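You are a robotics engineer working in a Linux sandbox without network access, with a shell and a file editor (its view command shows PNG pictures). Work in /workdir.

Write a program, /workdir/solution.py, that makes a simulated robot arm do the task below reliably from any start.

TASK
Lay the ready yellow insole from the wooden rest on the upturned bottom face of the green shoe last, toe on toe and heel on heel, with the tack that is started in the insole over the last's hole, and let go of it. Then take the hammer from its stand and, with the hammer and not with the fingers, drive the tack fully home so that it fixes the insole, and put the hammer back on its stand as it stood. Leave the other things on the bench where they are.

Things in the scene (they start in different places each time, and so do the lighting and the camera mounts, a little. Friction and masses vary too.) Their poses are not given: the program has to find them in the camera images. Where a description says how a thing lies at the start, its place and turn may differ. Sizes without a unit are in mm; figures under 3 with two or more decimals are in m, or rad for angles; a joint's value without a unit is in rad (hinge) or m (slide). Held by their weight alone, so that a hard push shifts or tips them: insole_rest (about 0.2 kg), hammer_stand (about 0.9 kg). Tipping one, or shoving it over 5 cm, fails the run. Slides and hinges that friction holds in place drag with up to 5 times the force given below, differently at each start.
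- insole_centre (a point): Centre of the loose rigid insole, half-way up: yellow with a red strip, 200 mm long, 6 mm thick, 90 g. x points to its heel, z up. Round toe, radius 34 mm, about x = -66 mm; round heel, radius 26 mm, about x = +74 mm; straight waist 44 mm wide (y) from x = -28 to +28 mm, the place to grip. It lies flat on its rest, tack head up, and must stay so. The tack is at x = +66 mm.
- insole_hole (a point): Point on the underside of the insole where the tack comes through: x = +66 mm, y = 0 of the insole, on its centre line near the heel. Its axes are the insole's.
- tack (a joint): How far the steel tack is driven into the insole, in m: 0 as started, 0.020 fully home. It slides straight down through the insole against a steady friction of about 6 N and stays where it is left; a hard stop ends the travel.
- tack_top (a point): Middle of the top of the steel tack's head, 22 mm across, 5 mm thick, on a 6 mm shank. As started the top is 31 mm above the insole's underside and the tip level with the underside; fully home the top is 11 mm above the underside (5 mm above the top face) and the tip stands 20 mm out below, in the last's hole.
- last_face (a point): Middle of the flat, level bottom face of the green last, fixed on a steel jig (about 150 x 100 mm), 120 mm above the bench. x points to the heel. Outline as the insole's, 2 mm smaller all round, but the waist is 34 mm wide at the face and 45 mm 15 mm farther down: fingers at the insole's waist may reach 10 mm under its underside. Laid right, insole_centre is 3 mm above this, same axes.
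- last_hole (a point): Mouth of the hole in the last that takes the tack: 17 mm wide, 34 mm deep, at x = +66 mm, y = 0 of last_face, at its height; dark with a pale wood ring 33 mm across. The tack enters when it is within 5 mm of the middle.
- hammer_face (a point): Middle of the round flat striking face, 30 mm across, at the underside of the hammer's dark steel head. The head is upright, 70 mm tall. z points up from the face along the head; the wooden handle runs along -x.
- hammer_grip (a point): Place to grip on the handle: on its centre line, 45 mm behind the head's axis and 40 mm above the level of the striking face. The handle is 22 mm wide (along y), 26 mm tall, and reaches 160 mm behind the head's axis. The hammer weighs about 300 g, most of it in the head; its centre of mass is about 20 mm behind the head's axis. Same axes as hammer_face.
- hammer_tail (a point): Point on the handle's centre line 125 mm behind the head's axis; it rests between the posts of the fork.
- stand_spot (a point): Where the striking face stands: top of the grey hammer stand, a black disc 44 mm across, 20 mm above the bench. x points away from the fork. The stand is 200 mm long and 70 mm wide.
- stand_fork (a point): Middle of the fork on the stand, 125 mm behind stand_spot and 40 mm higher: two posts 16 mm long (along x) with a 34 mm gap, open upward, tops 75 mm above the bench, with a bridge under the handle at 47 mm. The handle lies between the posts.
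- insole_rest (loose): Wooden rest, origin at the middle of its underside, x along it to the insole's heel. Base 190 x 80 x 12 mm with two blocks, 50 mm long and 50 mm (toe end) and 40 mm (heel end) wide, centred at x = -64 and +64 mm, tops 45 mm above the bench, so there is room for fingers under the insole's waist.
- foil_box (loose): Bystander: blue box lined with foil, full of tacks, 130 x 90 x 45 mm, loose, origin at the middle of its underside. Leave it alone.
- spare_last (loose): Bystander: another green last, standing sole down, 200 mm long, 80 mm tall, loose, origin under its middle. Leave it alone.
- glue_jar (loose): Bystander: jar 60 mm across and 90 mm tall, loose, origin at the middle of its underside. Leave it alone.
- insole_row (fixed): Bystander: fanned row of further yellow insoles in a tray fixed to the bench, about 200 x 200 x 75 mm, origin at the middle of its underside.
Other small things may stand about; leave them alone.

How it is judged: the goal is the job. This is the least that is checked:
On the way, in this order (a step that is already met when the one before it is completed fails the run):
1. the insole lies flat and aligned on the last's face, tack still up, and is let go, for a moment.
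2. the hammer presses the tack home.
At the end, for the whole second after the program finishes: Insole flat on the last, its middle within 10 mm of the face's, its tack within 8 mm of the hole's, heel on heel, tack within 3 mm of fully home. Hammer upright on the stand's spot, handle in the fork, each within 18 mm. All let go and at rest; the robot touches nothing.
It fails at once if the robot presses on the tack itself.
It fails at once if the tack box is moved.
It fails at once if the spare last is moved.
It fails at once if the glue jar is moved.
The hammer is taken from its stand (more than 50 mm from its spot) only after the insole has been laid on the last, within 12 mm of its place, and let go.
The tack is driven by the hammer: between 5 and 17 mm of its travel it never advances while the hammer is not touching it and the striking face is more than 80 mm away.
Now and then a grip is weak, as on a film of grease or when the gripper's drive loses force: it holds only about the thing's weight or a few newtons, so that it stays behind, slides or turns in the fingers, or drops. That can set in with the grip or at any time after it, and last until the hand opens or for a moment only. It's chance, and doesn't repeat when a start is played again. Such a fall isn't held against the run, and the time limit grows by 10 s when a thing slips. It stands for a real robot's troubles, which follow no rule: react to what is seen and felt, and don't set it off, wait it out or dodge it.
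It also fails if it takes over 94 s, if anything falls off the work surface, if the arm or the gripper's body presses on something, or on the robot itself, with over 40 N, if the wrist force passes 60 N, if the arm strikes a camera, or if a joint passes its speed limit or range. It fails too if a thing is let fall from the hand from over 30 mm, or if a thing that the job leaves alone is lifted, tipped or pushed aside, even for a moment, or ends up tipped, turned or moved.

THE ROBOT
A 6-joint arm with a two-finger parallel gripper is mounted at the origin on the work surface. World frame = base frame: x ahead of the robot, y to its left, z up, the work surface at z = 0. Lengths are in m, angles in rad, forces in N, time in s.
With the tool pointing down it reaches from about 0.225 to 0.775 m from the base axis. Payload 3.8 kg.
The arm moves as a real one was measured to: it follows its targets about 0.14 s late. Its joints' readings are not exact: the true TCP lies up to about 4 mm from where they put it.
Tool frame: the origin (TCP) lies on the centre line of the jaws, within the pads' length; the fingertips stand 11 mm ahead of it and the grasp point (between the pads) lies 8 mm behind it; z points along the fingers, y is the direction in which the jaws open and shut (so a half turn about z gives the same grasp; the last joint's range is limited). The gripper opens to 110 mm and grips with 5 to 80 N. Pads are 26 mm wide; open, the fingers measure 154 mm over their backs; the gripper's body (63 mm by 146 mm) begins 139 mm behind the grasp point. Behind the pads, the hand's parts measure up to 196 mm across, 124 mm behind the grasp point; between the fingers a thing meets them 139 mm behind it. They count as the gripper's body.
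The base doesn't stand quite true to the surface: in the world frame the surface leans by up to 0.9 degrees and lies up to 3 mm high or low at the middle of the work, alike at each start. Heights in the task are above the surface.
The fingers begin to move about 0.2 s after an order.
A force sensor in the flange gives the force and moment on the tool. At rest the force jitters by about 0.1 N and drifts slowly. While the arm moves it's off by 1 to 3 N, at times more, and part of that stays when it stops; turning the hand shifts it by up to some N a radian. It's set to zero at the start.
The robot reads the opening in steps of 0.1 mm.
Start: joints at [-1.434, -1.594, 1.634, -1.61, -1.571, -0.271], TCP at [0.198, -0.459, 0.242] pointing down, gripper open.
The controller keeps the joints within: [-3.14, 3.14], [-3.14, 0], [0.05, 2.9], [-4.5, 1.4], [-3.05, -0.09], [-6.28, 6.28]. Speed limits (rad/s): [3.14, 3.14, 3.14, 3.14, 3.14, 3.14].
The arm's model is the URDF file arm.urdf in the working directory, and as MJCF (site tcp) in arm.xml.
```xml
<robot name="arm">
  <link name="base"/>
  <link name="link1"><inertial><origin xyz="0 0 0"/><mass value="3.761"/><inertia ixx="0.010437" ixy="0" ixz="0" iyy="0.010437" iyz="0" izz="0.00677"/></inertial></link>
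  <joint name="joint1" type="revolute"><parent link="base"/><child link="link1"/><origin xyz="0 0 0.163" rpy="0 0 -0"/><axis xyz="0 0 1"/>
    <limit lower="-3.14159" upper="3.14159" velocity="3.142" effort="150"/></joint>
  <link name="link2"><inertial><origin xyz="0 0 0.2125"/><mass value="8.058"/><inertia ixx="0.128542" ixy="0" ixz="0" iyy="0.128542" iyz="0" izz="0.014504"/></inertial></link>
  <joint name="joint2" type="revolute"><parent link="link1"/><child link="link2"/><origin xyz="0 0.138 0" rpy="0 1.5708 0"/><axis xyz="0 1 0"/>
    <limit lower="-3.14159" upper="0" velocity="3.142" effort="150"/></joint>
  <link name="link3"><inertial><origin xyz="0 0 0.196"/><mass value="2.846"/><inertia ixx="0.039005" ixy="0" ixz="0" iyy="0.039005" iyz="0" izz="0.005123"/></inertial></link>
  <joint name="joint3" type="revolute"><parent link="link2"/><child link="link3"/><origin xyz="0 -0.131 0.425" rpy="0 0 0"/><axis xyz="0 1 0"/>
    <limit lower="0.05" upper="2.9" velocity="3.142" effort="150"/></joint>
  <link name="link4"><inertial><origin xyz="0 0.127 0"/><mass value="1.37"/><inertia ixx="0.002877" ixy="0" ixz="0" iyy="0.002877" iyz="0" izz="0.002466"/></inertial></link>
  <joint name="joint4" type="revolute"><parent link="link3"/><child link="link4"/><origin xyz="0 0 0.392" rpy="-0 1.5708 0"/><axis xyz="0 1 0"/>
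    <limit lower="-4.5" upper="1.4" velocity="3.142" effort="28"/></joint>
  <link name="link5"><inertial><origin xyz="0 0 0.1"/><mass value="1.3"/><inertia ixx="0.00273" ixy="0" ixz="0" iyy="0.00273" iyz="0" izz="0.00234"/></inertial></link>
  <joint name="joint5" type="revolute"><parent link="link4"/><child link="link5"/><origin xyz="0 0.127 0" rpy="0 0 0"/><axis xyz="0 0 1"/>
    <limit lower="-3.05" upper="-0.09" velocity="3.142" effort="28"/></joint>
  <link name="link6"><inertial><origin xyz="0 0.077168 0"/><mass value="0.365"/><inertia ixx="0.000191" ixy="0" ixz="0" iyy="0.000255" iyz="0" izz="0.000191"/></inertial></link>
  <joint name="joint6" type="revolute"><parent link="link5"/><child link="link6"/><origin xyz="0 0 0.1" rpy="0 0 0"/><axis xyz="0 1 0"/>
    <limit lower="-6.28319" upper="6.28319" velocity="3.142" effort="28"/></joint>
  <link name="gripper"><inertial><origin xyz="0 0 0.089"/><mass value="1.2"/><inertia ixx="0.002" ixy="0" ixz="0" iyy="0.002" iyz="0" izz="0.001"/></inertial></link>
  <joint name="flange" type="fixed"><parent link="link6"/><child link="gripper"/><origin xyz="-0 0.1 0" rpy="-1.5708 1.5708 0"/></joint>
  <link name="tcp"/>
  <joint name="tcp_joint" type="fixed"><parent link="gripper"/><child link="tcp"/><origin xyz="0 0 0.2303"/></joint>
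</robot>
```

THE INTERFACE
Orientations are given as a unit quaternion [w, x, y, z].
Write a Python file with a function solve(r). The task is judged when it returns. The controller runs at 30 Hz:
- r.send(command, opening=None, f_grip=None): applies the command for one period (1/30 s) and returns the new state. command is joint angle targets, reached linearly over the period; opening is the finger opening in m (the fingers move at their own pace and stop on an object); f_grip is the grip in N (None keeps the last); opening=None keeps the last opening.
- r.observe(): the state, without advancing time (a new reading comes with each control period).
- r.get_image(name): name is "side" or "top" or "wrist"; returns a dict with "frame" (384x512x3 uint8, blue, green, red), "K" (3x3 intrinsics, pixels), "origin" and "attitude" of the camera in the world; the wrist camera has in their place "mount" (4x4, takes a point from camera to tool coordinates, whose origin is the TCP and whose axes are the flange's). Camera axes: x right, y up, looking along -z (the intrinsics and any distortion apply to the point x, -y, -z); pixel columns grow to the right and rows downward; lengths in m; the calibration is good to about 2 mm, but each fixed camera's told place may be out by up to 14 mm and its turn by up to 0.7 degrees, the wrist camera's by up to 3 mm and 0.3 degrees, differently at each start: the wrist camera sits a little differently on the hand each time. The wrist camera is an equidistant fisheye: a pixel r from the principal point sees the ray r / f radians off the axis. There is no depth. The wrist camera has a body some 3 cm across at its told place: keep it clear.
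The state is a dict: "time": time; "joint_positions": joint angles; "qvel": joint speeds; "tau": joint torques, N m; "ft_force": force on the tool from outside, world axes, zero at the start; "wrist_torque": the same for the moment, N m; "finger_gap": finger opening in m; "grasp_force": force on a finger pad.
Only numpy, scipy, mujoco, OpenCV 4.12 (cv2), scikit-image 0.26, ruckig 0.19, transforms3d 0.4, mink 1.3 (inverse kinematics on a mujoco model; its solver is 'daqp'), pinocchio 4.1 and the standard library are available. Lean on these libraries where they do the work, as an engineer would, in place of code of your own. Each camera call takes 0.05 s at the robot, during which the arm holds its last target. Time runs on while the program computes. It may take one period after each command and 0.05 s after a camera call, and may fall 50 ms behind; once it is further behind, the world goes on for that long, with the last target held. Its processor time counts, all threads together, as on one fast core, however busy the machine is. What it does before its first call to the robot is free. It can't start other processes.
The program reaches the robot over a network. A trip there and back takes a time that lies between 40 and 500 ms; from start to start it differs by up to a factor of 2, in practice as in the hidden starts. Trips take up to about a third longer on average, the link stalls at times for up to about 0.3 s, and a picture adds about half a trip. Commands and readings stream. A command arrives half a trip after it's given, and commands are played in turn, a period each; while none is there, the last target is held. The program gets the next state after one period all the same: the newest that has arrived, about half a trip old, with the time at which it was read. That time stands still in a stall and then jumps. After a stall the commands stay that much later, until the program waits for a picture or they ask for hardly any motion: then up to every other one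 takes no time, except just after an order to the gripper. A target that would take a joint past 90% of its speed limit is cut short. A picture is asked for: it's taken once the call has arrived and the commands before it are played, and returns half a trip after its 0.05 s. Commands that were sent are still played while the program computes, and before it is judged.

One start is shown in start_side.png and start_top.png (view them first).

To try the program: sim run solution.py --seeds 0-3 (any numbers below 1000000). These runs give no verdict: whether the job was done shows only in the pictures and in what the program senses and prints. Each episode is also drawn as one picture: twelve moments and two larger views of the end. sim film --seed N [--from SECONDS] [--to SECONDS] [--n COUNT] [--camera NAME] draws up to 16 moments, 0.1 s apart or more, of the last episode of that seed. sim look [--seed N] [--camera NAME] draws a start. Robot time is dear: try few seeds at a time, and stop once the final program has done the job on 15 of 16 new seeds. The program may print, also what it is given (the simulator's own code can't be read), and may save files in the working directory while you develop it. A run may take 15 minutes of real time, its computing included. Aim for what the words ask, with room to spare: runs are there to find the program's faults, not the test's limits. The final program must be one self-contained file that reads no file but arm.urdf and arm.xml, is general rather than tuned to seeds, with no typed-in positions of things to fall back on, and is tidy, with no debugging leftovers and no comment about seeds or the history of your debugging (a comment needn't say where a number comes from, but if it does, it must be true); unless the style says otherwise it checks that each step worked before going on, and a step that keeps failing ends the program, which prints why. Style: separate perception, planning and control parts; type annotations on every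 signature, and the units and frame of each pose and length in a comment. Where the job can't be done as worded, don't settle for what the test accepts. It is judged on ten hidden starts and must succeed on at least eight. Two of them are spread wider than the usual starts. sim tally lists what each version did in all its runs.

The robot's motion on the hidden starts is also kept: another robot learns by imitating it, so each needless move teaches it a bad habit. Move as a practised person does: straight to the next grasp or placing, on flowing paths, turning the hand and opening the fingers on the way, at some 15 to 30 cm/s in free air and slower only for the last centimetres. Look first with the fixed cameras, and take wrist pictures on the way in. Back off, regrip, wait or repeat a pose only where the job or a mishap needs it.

View /workdir/start_side.png

View /workdir/start_top.png

```bash
cd /workdir; ls -la; cat arm.xml; sim --help; nproc; python -V
```

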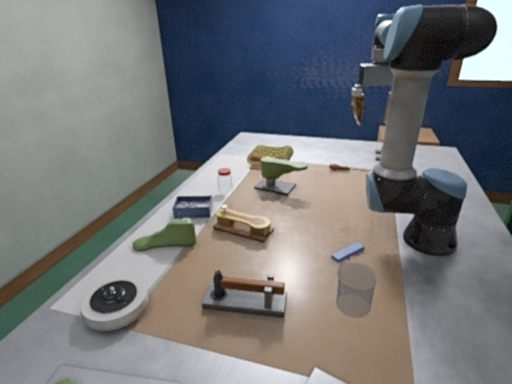

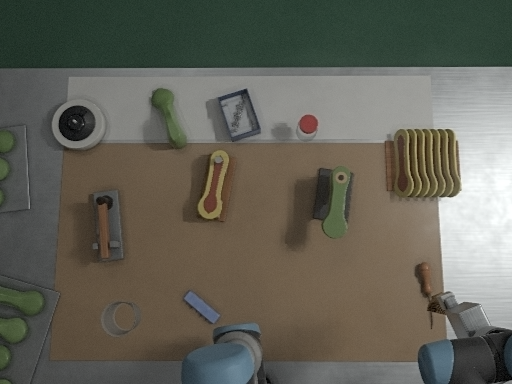

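```text
total 516
drwxr-xr-x  3 agent agent   4096 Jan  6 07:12 .
drwxr-xr-x 23 root  root    4096 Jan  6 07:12 ..
-rw-r--r--  1 agent agent   2853 Jan  1  1970 arm.urdf
-rw-r--r--  1 agent agent   1907 Jan  1  1970 arm.xml
drwxr-xr-x  2 agent agent   4096 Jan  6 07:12 pics
-rw-r--r--  1 agent agent 255417 Jan  1  1970 start_side.png
-rw-r--r--  1 agent agent 248490 Jan  1  1970 start_top.png
<mujoco model="arm">
  <compiler angle="radian" eulerseq="XYZ"/>
  <worldbody>
    <body name="link1" pos="0 0 0.163" euler="0 0 -0">
      <joint name="joint1" axis="0 0 1" range="-3.14159 3.14159" armature="2.93"/>
      <inertial pos="0 0 0" mass="3.761" fullinertia="0.010437 0.010437 0.00677 0 0 0"/>
      <body name="link2" pos="0 0.138 0" euler="0 1.5708 0">
        <joint name="joint2" axis="0 1 0" range="-3.14159 0" armature="2.94"/>
        <inertial pos="0 0 0.2125" mass="8.058" fullinertia="0.128542 0.128542 0.014504 0 0 0"/>
        <body name="link3" pos="0 -0.131 0.425" euler="0 0 0">
          <joint name="joint3" axis="0 1 0" range="0.05 2.9" armature="2.6"/>
          <inertial pos="0 0 0.196" mass="2.846" fullinertia="0.039005 0.039005 0.005123 0 0 0"/>
          <body name="link4" pos="0 0 0.392" euler="-0 1.5708 0">
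            <joint name="joint4" axis="0 1 0" range="-4.5 1.4" armature="0.307"/>
            <inertial pos="0 0.127 0" mass="1.37" fullinertia="0.002877 0.002877 0.002466 0 0 0"/>
            <body name="link5" pos="0 0.127 0" euler="0 0 0">
              <joint name="joint5" axis="0 0 1" range="-3.05 -0.09" armature="0.302"/>
              <inertial pos="0 0 0.1" mass="1.3" fullinertia="0.00273 0.00273 0.00234 0 0 0"/>
              <body name="link6" pos="0 0 0.1" euler="0 0 0">
                <joint name="joint6" axis="0 1 0" range="-6.28319 6.28319" armature="0.292"/>
                <inertial pos="0 0.077168 0" mass="0.365" fullinertia="0.000191 0.000255 0.000191 0 0 0"/>
                <body name="gripper" pos="-0 0.1 0" euler="-1.5708 1.5708 0">
                  <inertial pos="0 0 0.089" mass="1.2" diaginertia="0.002 0.002 0.001"/>
                  <site name="tcp" pos="0 0 0.2303"/>
                </body>
              </body>
            </body>
          </body>
        </body>
      </body>
    </body>
  </worldbody>
</mujoco>usage: sim [-h] {run,look,film,tally} ...

positional arguments:
  {run,look,film,tally}

options:
  -h, --help            show this help message and exit
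4
Python 3.13.15
```

```bash
cd /workdir; for c in run look film tally; do sim $c --help; done; ls pics; for s in 1 2 3 4 5 6; do sim look --seed $s; done; ls pics
```

```text
usage: sim run [-h] [--seeds SEEDS] [--film] program

positional arguments:
  program

options:
  -h, --help     show this help message and exit
  --seeds SEEDS
  --film
usage: sim look [-h] [--seed SEED] [--camera CAMERA]

options:
  -h, --help       show this help message and exit
  --seed SEED
  --camera CAMERA
usage: sim film [-h] [--seed SEED] [--from START] [--to STOP] [--n N]
                [--camera CAMERA]

options:
  -h, --help       show this help message and exit
  --seed SEED
  --from START
  --to STOP
  --n N
  --camera CAMERA
usage: sim tally [-h] [program]

positional arguments:
  program

options:
  -h, --help  show this help message and exit
picture: /workdir/pics/look_1.png
picture: /workdir/pics/look_2.png
picture: /workdir/pics/look_3.png
picture: /workdir/pics/look_4.png
picture: /workdir/pics/look_5.png
picture: /workdir/pics/look_6.png
look_1.png
look_2.png
look_3.png
look_4.png
look_5.png
look_6.png
```

```bash
cd /workdir; mkdir -p data; cat > cap.py <<'E'
import pickle, numpy as np, os, time
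def solve(r):
    s=r.observe()
    d={'s':s}
    for n in ['top','side','wrist']:
        d[n]=r.get_image(n)
        print(n, r.observe()['time'])
    k=len(os.listdir('/workdir/data'))
    pickle.dump(d,open('/workdir/data/cap_%d.pkl'%(int(time.time()*1000)%10**9),'wb'))
    np.set_printoptions(precision=4,suppress=True)
    for n in ['top','side','wrist']:
        print(n,{k:v for k,v in d[n].items() if k!='frame'})
    print(s)
E
sim run cap.py --seeds 0-1; ls data; python -c "
import cv2;print(cv2.imread('pics/look_1.png').shape)"
```

View /workdir/pics/look_1.png

```text
seed 0: ran (1.77 s)
  peaks (forces smoothed over 0.04 s; joint_speed as a share of its limit): {'wrist_N': 0.03, 'joint_speed': 0.0}
  printed:
    top 0.1167
    side 0.2667
    wrist 0.4417
    top {'K': array([[497.9511,   0.    , 251.2764],
           [  0.    , 497.9511, 189.5353],
           [  0.    ,   0.    ,   1.    ]]), 'origin': array([ 0.3362, -0.041 ,  1.4424]), 'attitude': array([-0.6995, -0.0644,  0.0588,  0.7093])}
    side {'K': array([[339.8733,   0.    , 254.5527],
           [  0.    , 339.8733, 191.2931],
           [  0.    ,   0.    ,   1.    ]]), 'origin': array([0.2586, 0.9536, 0.5918]), 'attitude': array([-0.1407, -0.0747,  0.5233,  0.8372])}
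    wrist {'K': array([[297.3186,   0.    , 256.0966],
           [  0.    , 297.3186, 194.5019],
           [  0.    ,   0.    ,   1.    ]]), 'mount': array([[-0.0005, -0.9699, -0.2434, -0.0824],
           [-1.    ,  0.0003,  0.0011, -0.0086],
           [-0.0009,  0.2434, -0.9699, -0.2109],
           [ 0.    ,  0.    ,  0.    ,  1.    ]])}
    {'time': 0.0, 'joint_positions': array([-1.4343, -1.5943,  1.6338, -1.6103, -1.5708, -0.2714]), 'qvel': array([ 0.0011, -0.0006, -0.0018, -0.001 , -0.0016, -0.0001]), 'tau': array([ -0.1036, -23.0968, -24.5964,  -2.8414,   0.0044,   0.0025]), 'ft_force': array([0., 0., 0.]), 'wrist_torque': array([-0.    , -0.0005,  0.0003]), 'grasp_force': 0.0, 'finger_gap': 0.110484}
seed 1: ran (1.77 s)
  peaks (forces smoothed over 0.04 s; joint_speed as a share of its limit): {'wrist_N': 0.03, 'joint_speed': 0.0}
  printed:
    top 0.1167
    side 0.2833
    wrist 0.4417
    top {'K': array([[497.9511,   0.    , 251.2764],
           [  0.    , 497.9511, 189.5353],
           [  0.    ,   0.    ,   1.    ]]), 'origin': array([ 0.3088, -0.0276,  1.4573]), 'attitude': array([-0.6966, -0.0706,  0.0578,  0.7117])}
    side {'K': array([[339.8733,   0.    , 254.5527],
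           [  0.    , 339.8733, 191.2931],
           [  0.    ,   0.    ,   1.    ]]), 'origin': array([0.2584, 0.9669, 0.6073]), 'attitude': array([-0.1201, -0.0838,  0.5201,  0.8414])}
    wrist {'K': array([[297.3186,   0.    , 256.0966],
           [  0.    , 297.3186, 194.5019],
           [  0.    ,   0.    ,   1.    ]]), 'mount': array([[-0.0005, -0.9699, -0.2434, -0.0824],
           [-1.    ,  0.0003,  0.0011, -0.0086],
           [-0.0009,  0.2434, -0.9699, -0.2109],
           [ 0.    ,  0.    ,  0.    ,  1.    ]])}
    {'time': 0.0, 'joint_positions': array([-1.4343, -1.5943,  1.6338, -1.6103, -1.5708, -0.2713]), 'qvel': array([-0.0002,  0.0004, -0.0015, -0.0003,  0.0021,  0.0016]), 'tau': array([ -0.1023, -23.1048, -24.5934,  -2.8405,   0.0112,   0.0057]), 'ft_force': array([0., 0., 0.]), 'wrist_torque': array([0.0053, 0.0036, 0.002 ]), 'grasp_force': 0.0, 'finger_gap': 0.110484}
2 run
cap_219576250.pkl
cap_219576550.pkl
(384, 512, 3)
```

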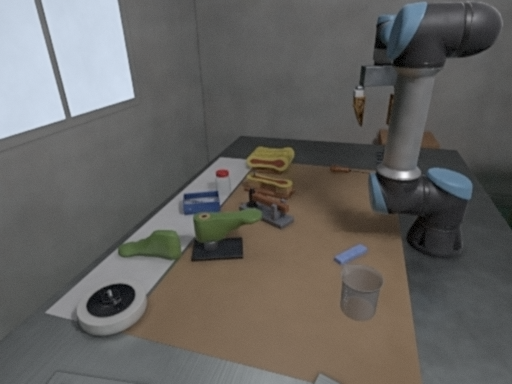

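```bash
cd /workdir; mkdir -p looks; for s in $(seq 0 23); do for c in top side; do sim look --seed $s --camera $c >/dev/null; f=$(ls -t pics/look*|head -1); cp $f looks/${c}_$s.png; done; done; sim look --seed 0 --camera wrist; python -c "
import cv2,numpy as np
for c in ['top','side']:
  for k in range(2):
    ims=[cv2.imread(f'looks/{c}_{s}.png') for s in range(12*k,12*k+12)]
    cv2.imwrite(f'm_{c}{k}.png',np.vstack([np.hstack(ims[4*i:4*i+4]) for i in range(3)]))
"; ls pics
```

View /workdir/m_top0.png

View /workdir/m_top1.png

View /workdir/m_side0.png

```text
picture: /workdir/pics/look_55.png
look_1.png
look_10.png
look_11.png
look_12.png
look_13.png
look_14.png
look_15.png
look_16.png
look_17.png
look_18.png
look_19.png
look_2.png
look_20.png
look_21.png
look_22.png
look_23.png
look_24.png
look_25.png
look_26.png
look_27.png
look_28.png
look_29.png
look_3.png
look_30.png
look_31.png
look_32.png
look_33.png
look_34.png
look_35.png
look_36.png
look_37.png
look_38.png
look_39.png
look_4.png
look_40.png
look_41.png
look_42.png
look_43.png
look_44.png
look_45.png
look_46.png
look_47.png
look_48.png
look_49.png
look_5.png
look_50.png
look_51.png
look_52.png
look_53.png
look_54.png
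look_55.png
look_6.png
look_7.png
look_8.png
look_9.png
```

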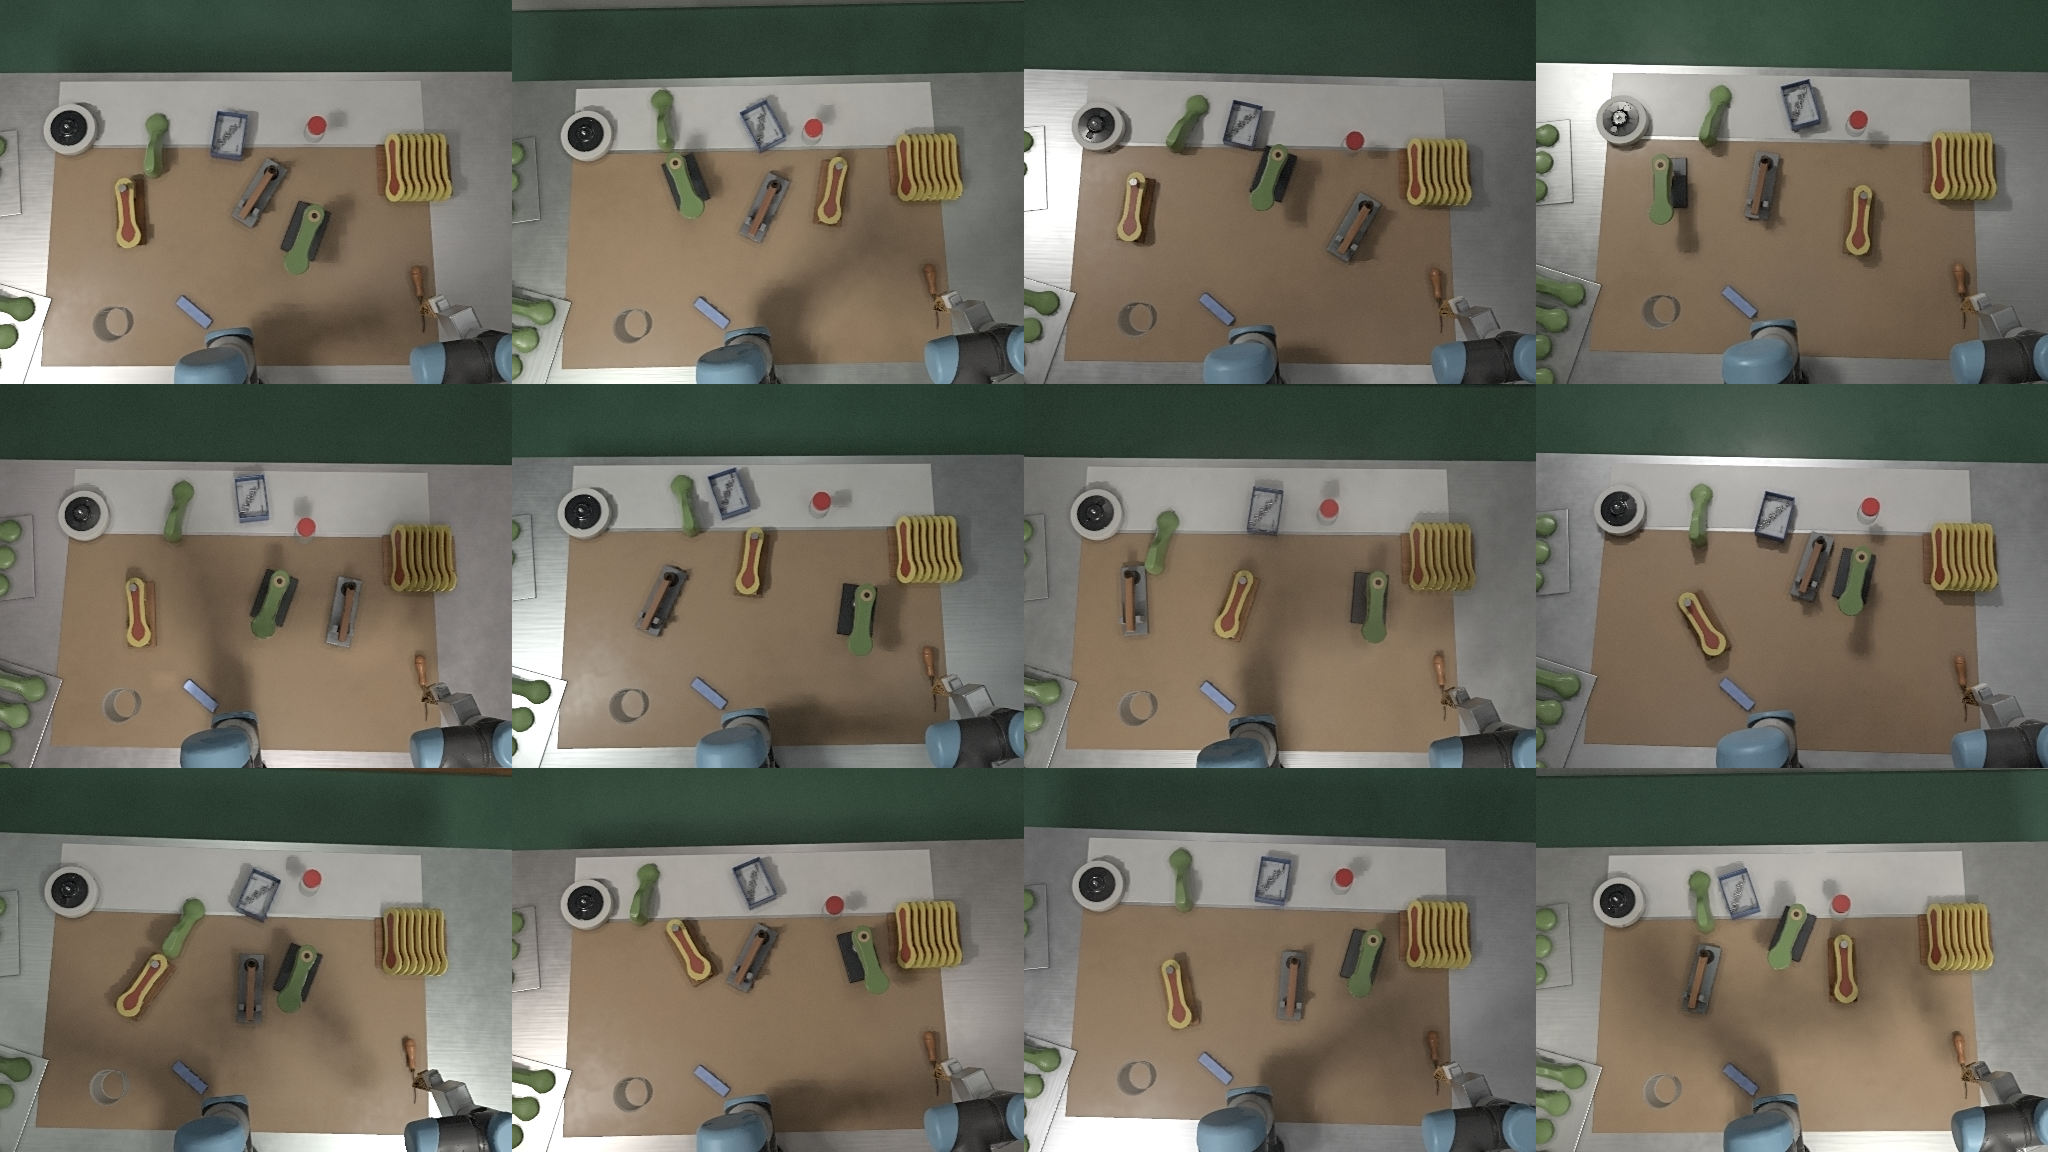

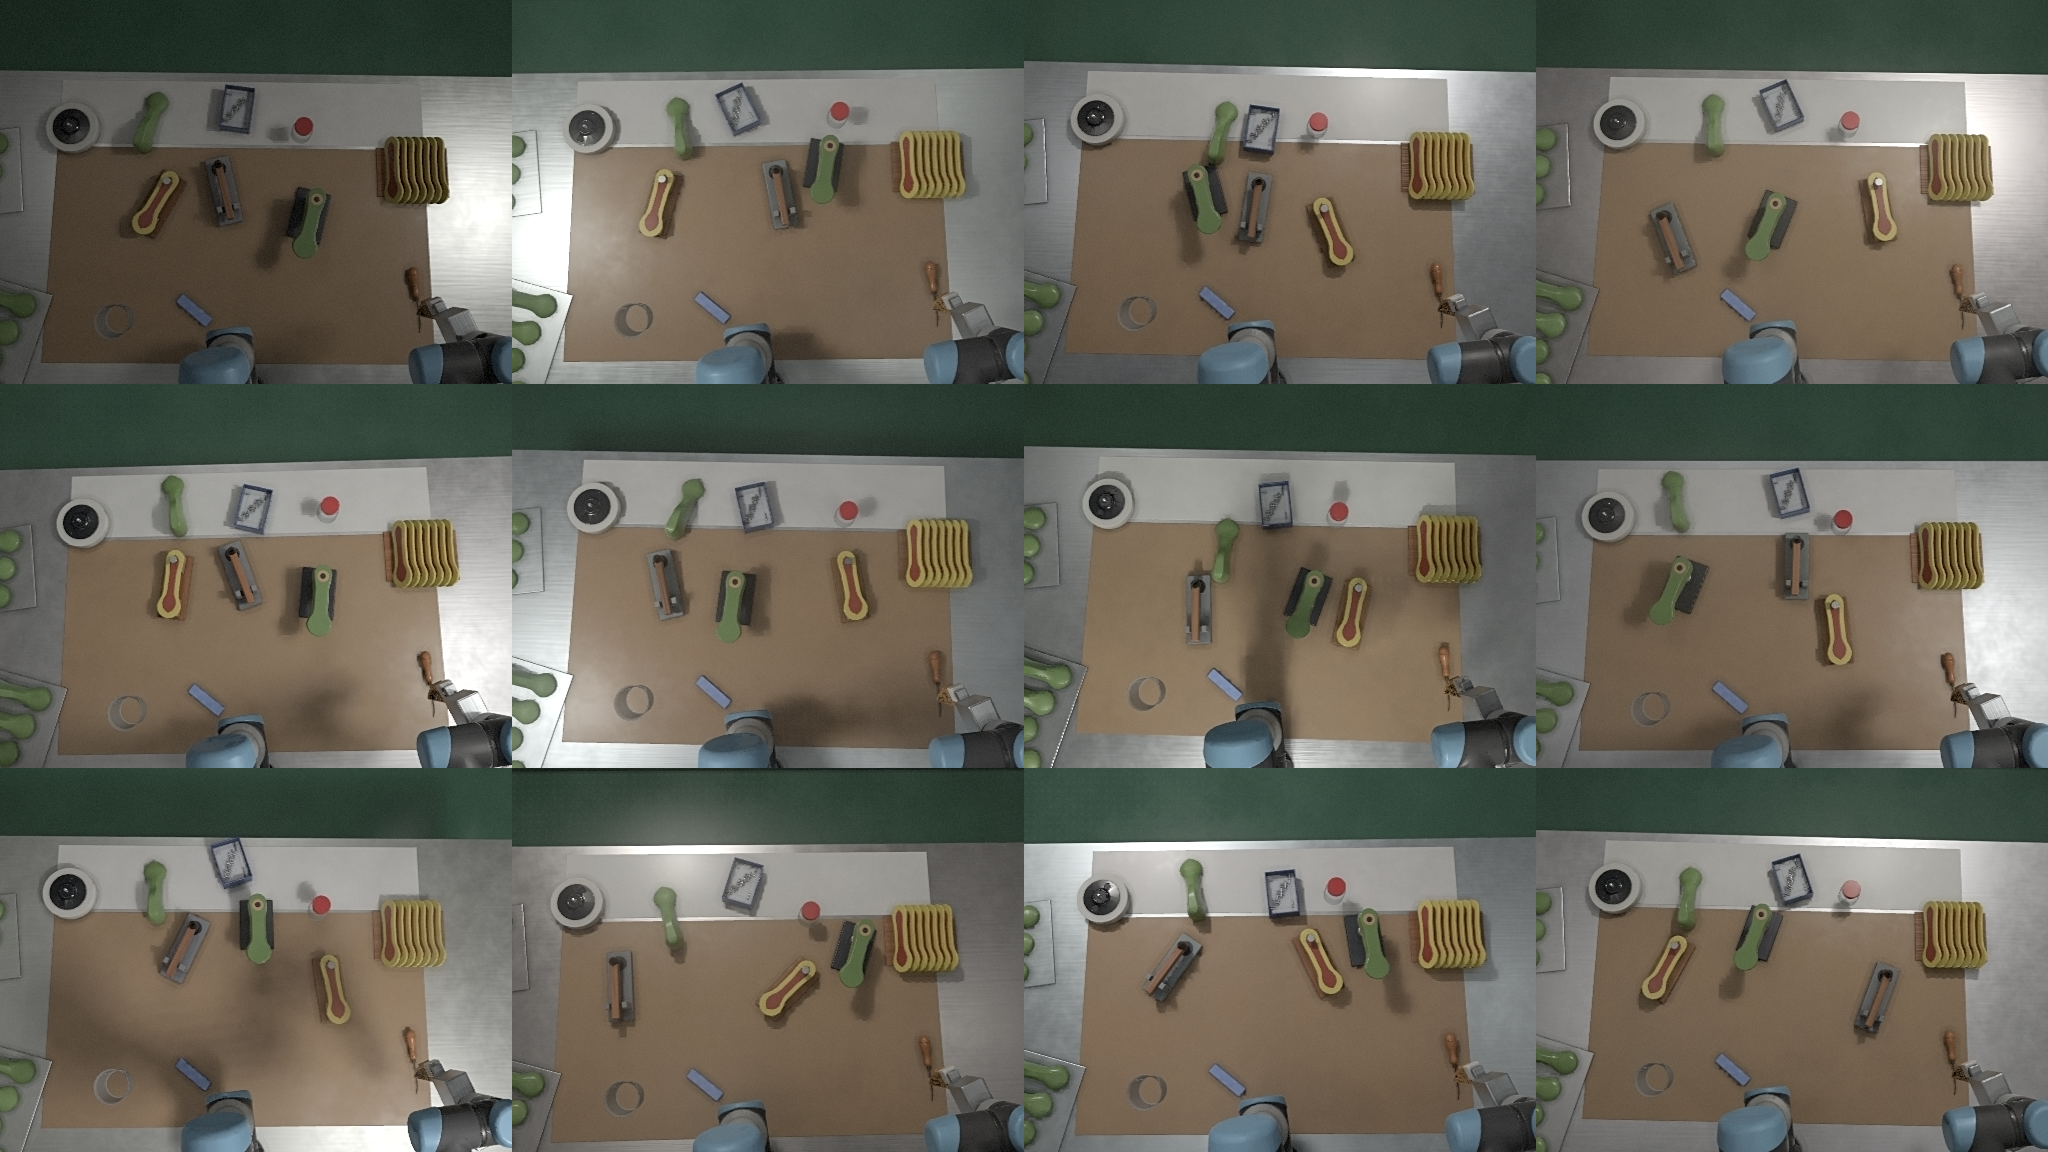

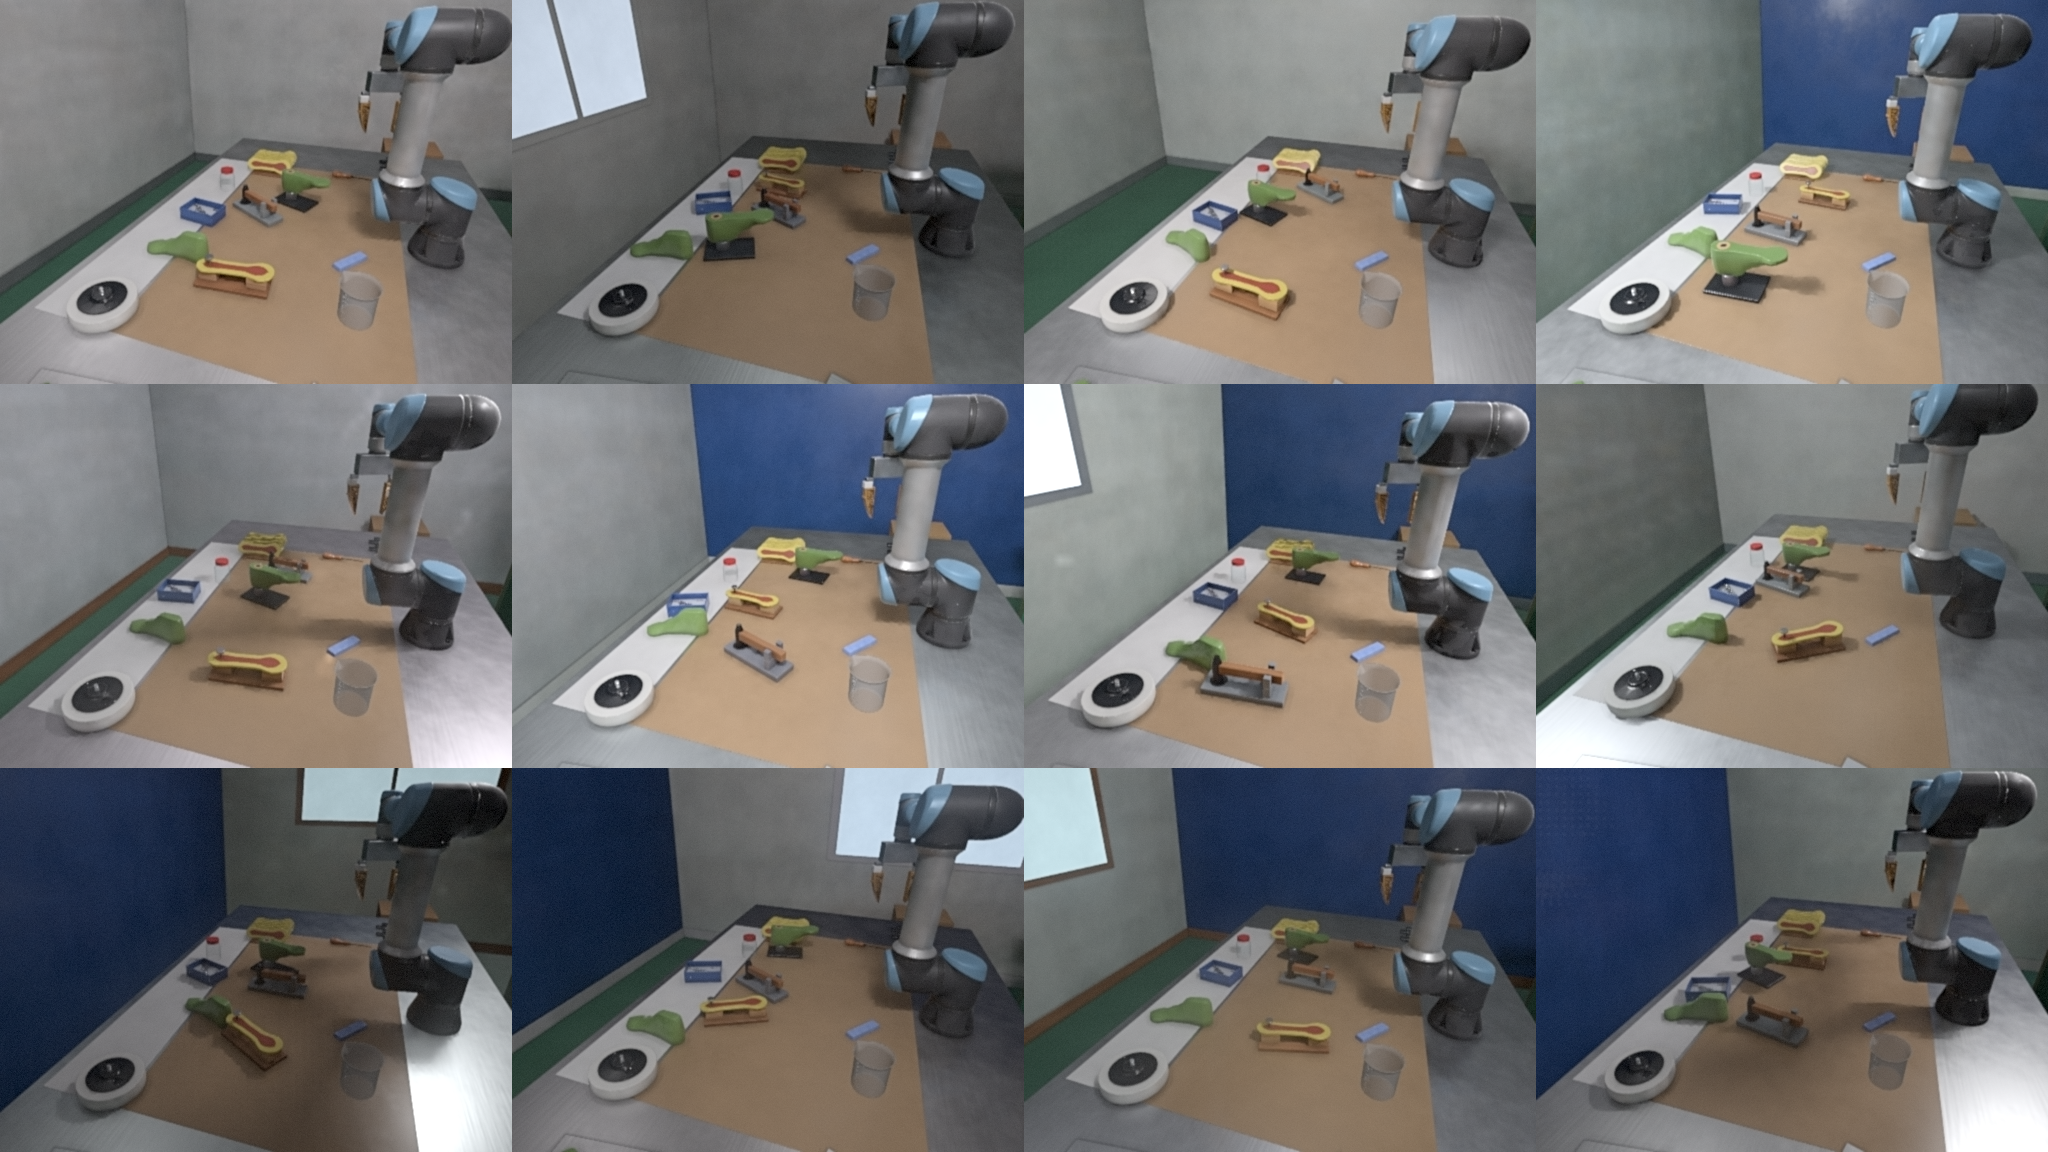

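```bash
cd /workdir; python -c "
import cv2,numpy as np
a=cv2.resize(cv2.imread('pics/look_55.png'),None,fx=2,fy=2,interpolation=cv2.INTER_CUBIC)
b=cv2.resize(cv2.imread('looks/top_0.png')[110:302,100:356],None,fx=4,fy=4,interpolation=cv2.INTER_CUBIC)
cv2.imwrite('v.png',np.hstack([a,b]))"
```

View /workdir/v.png

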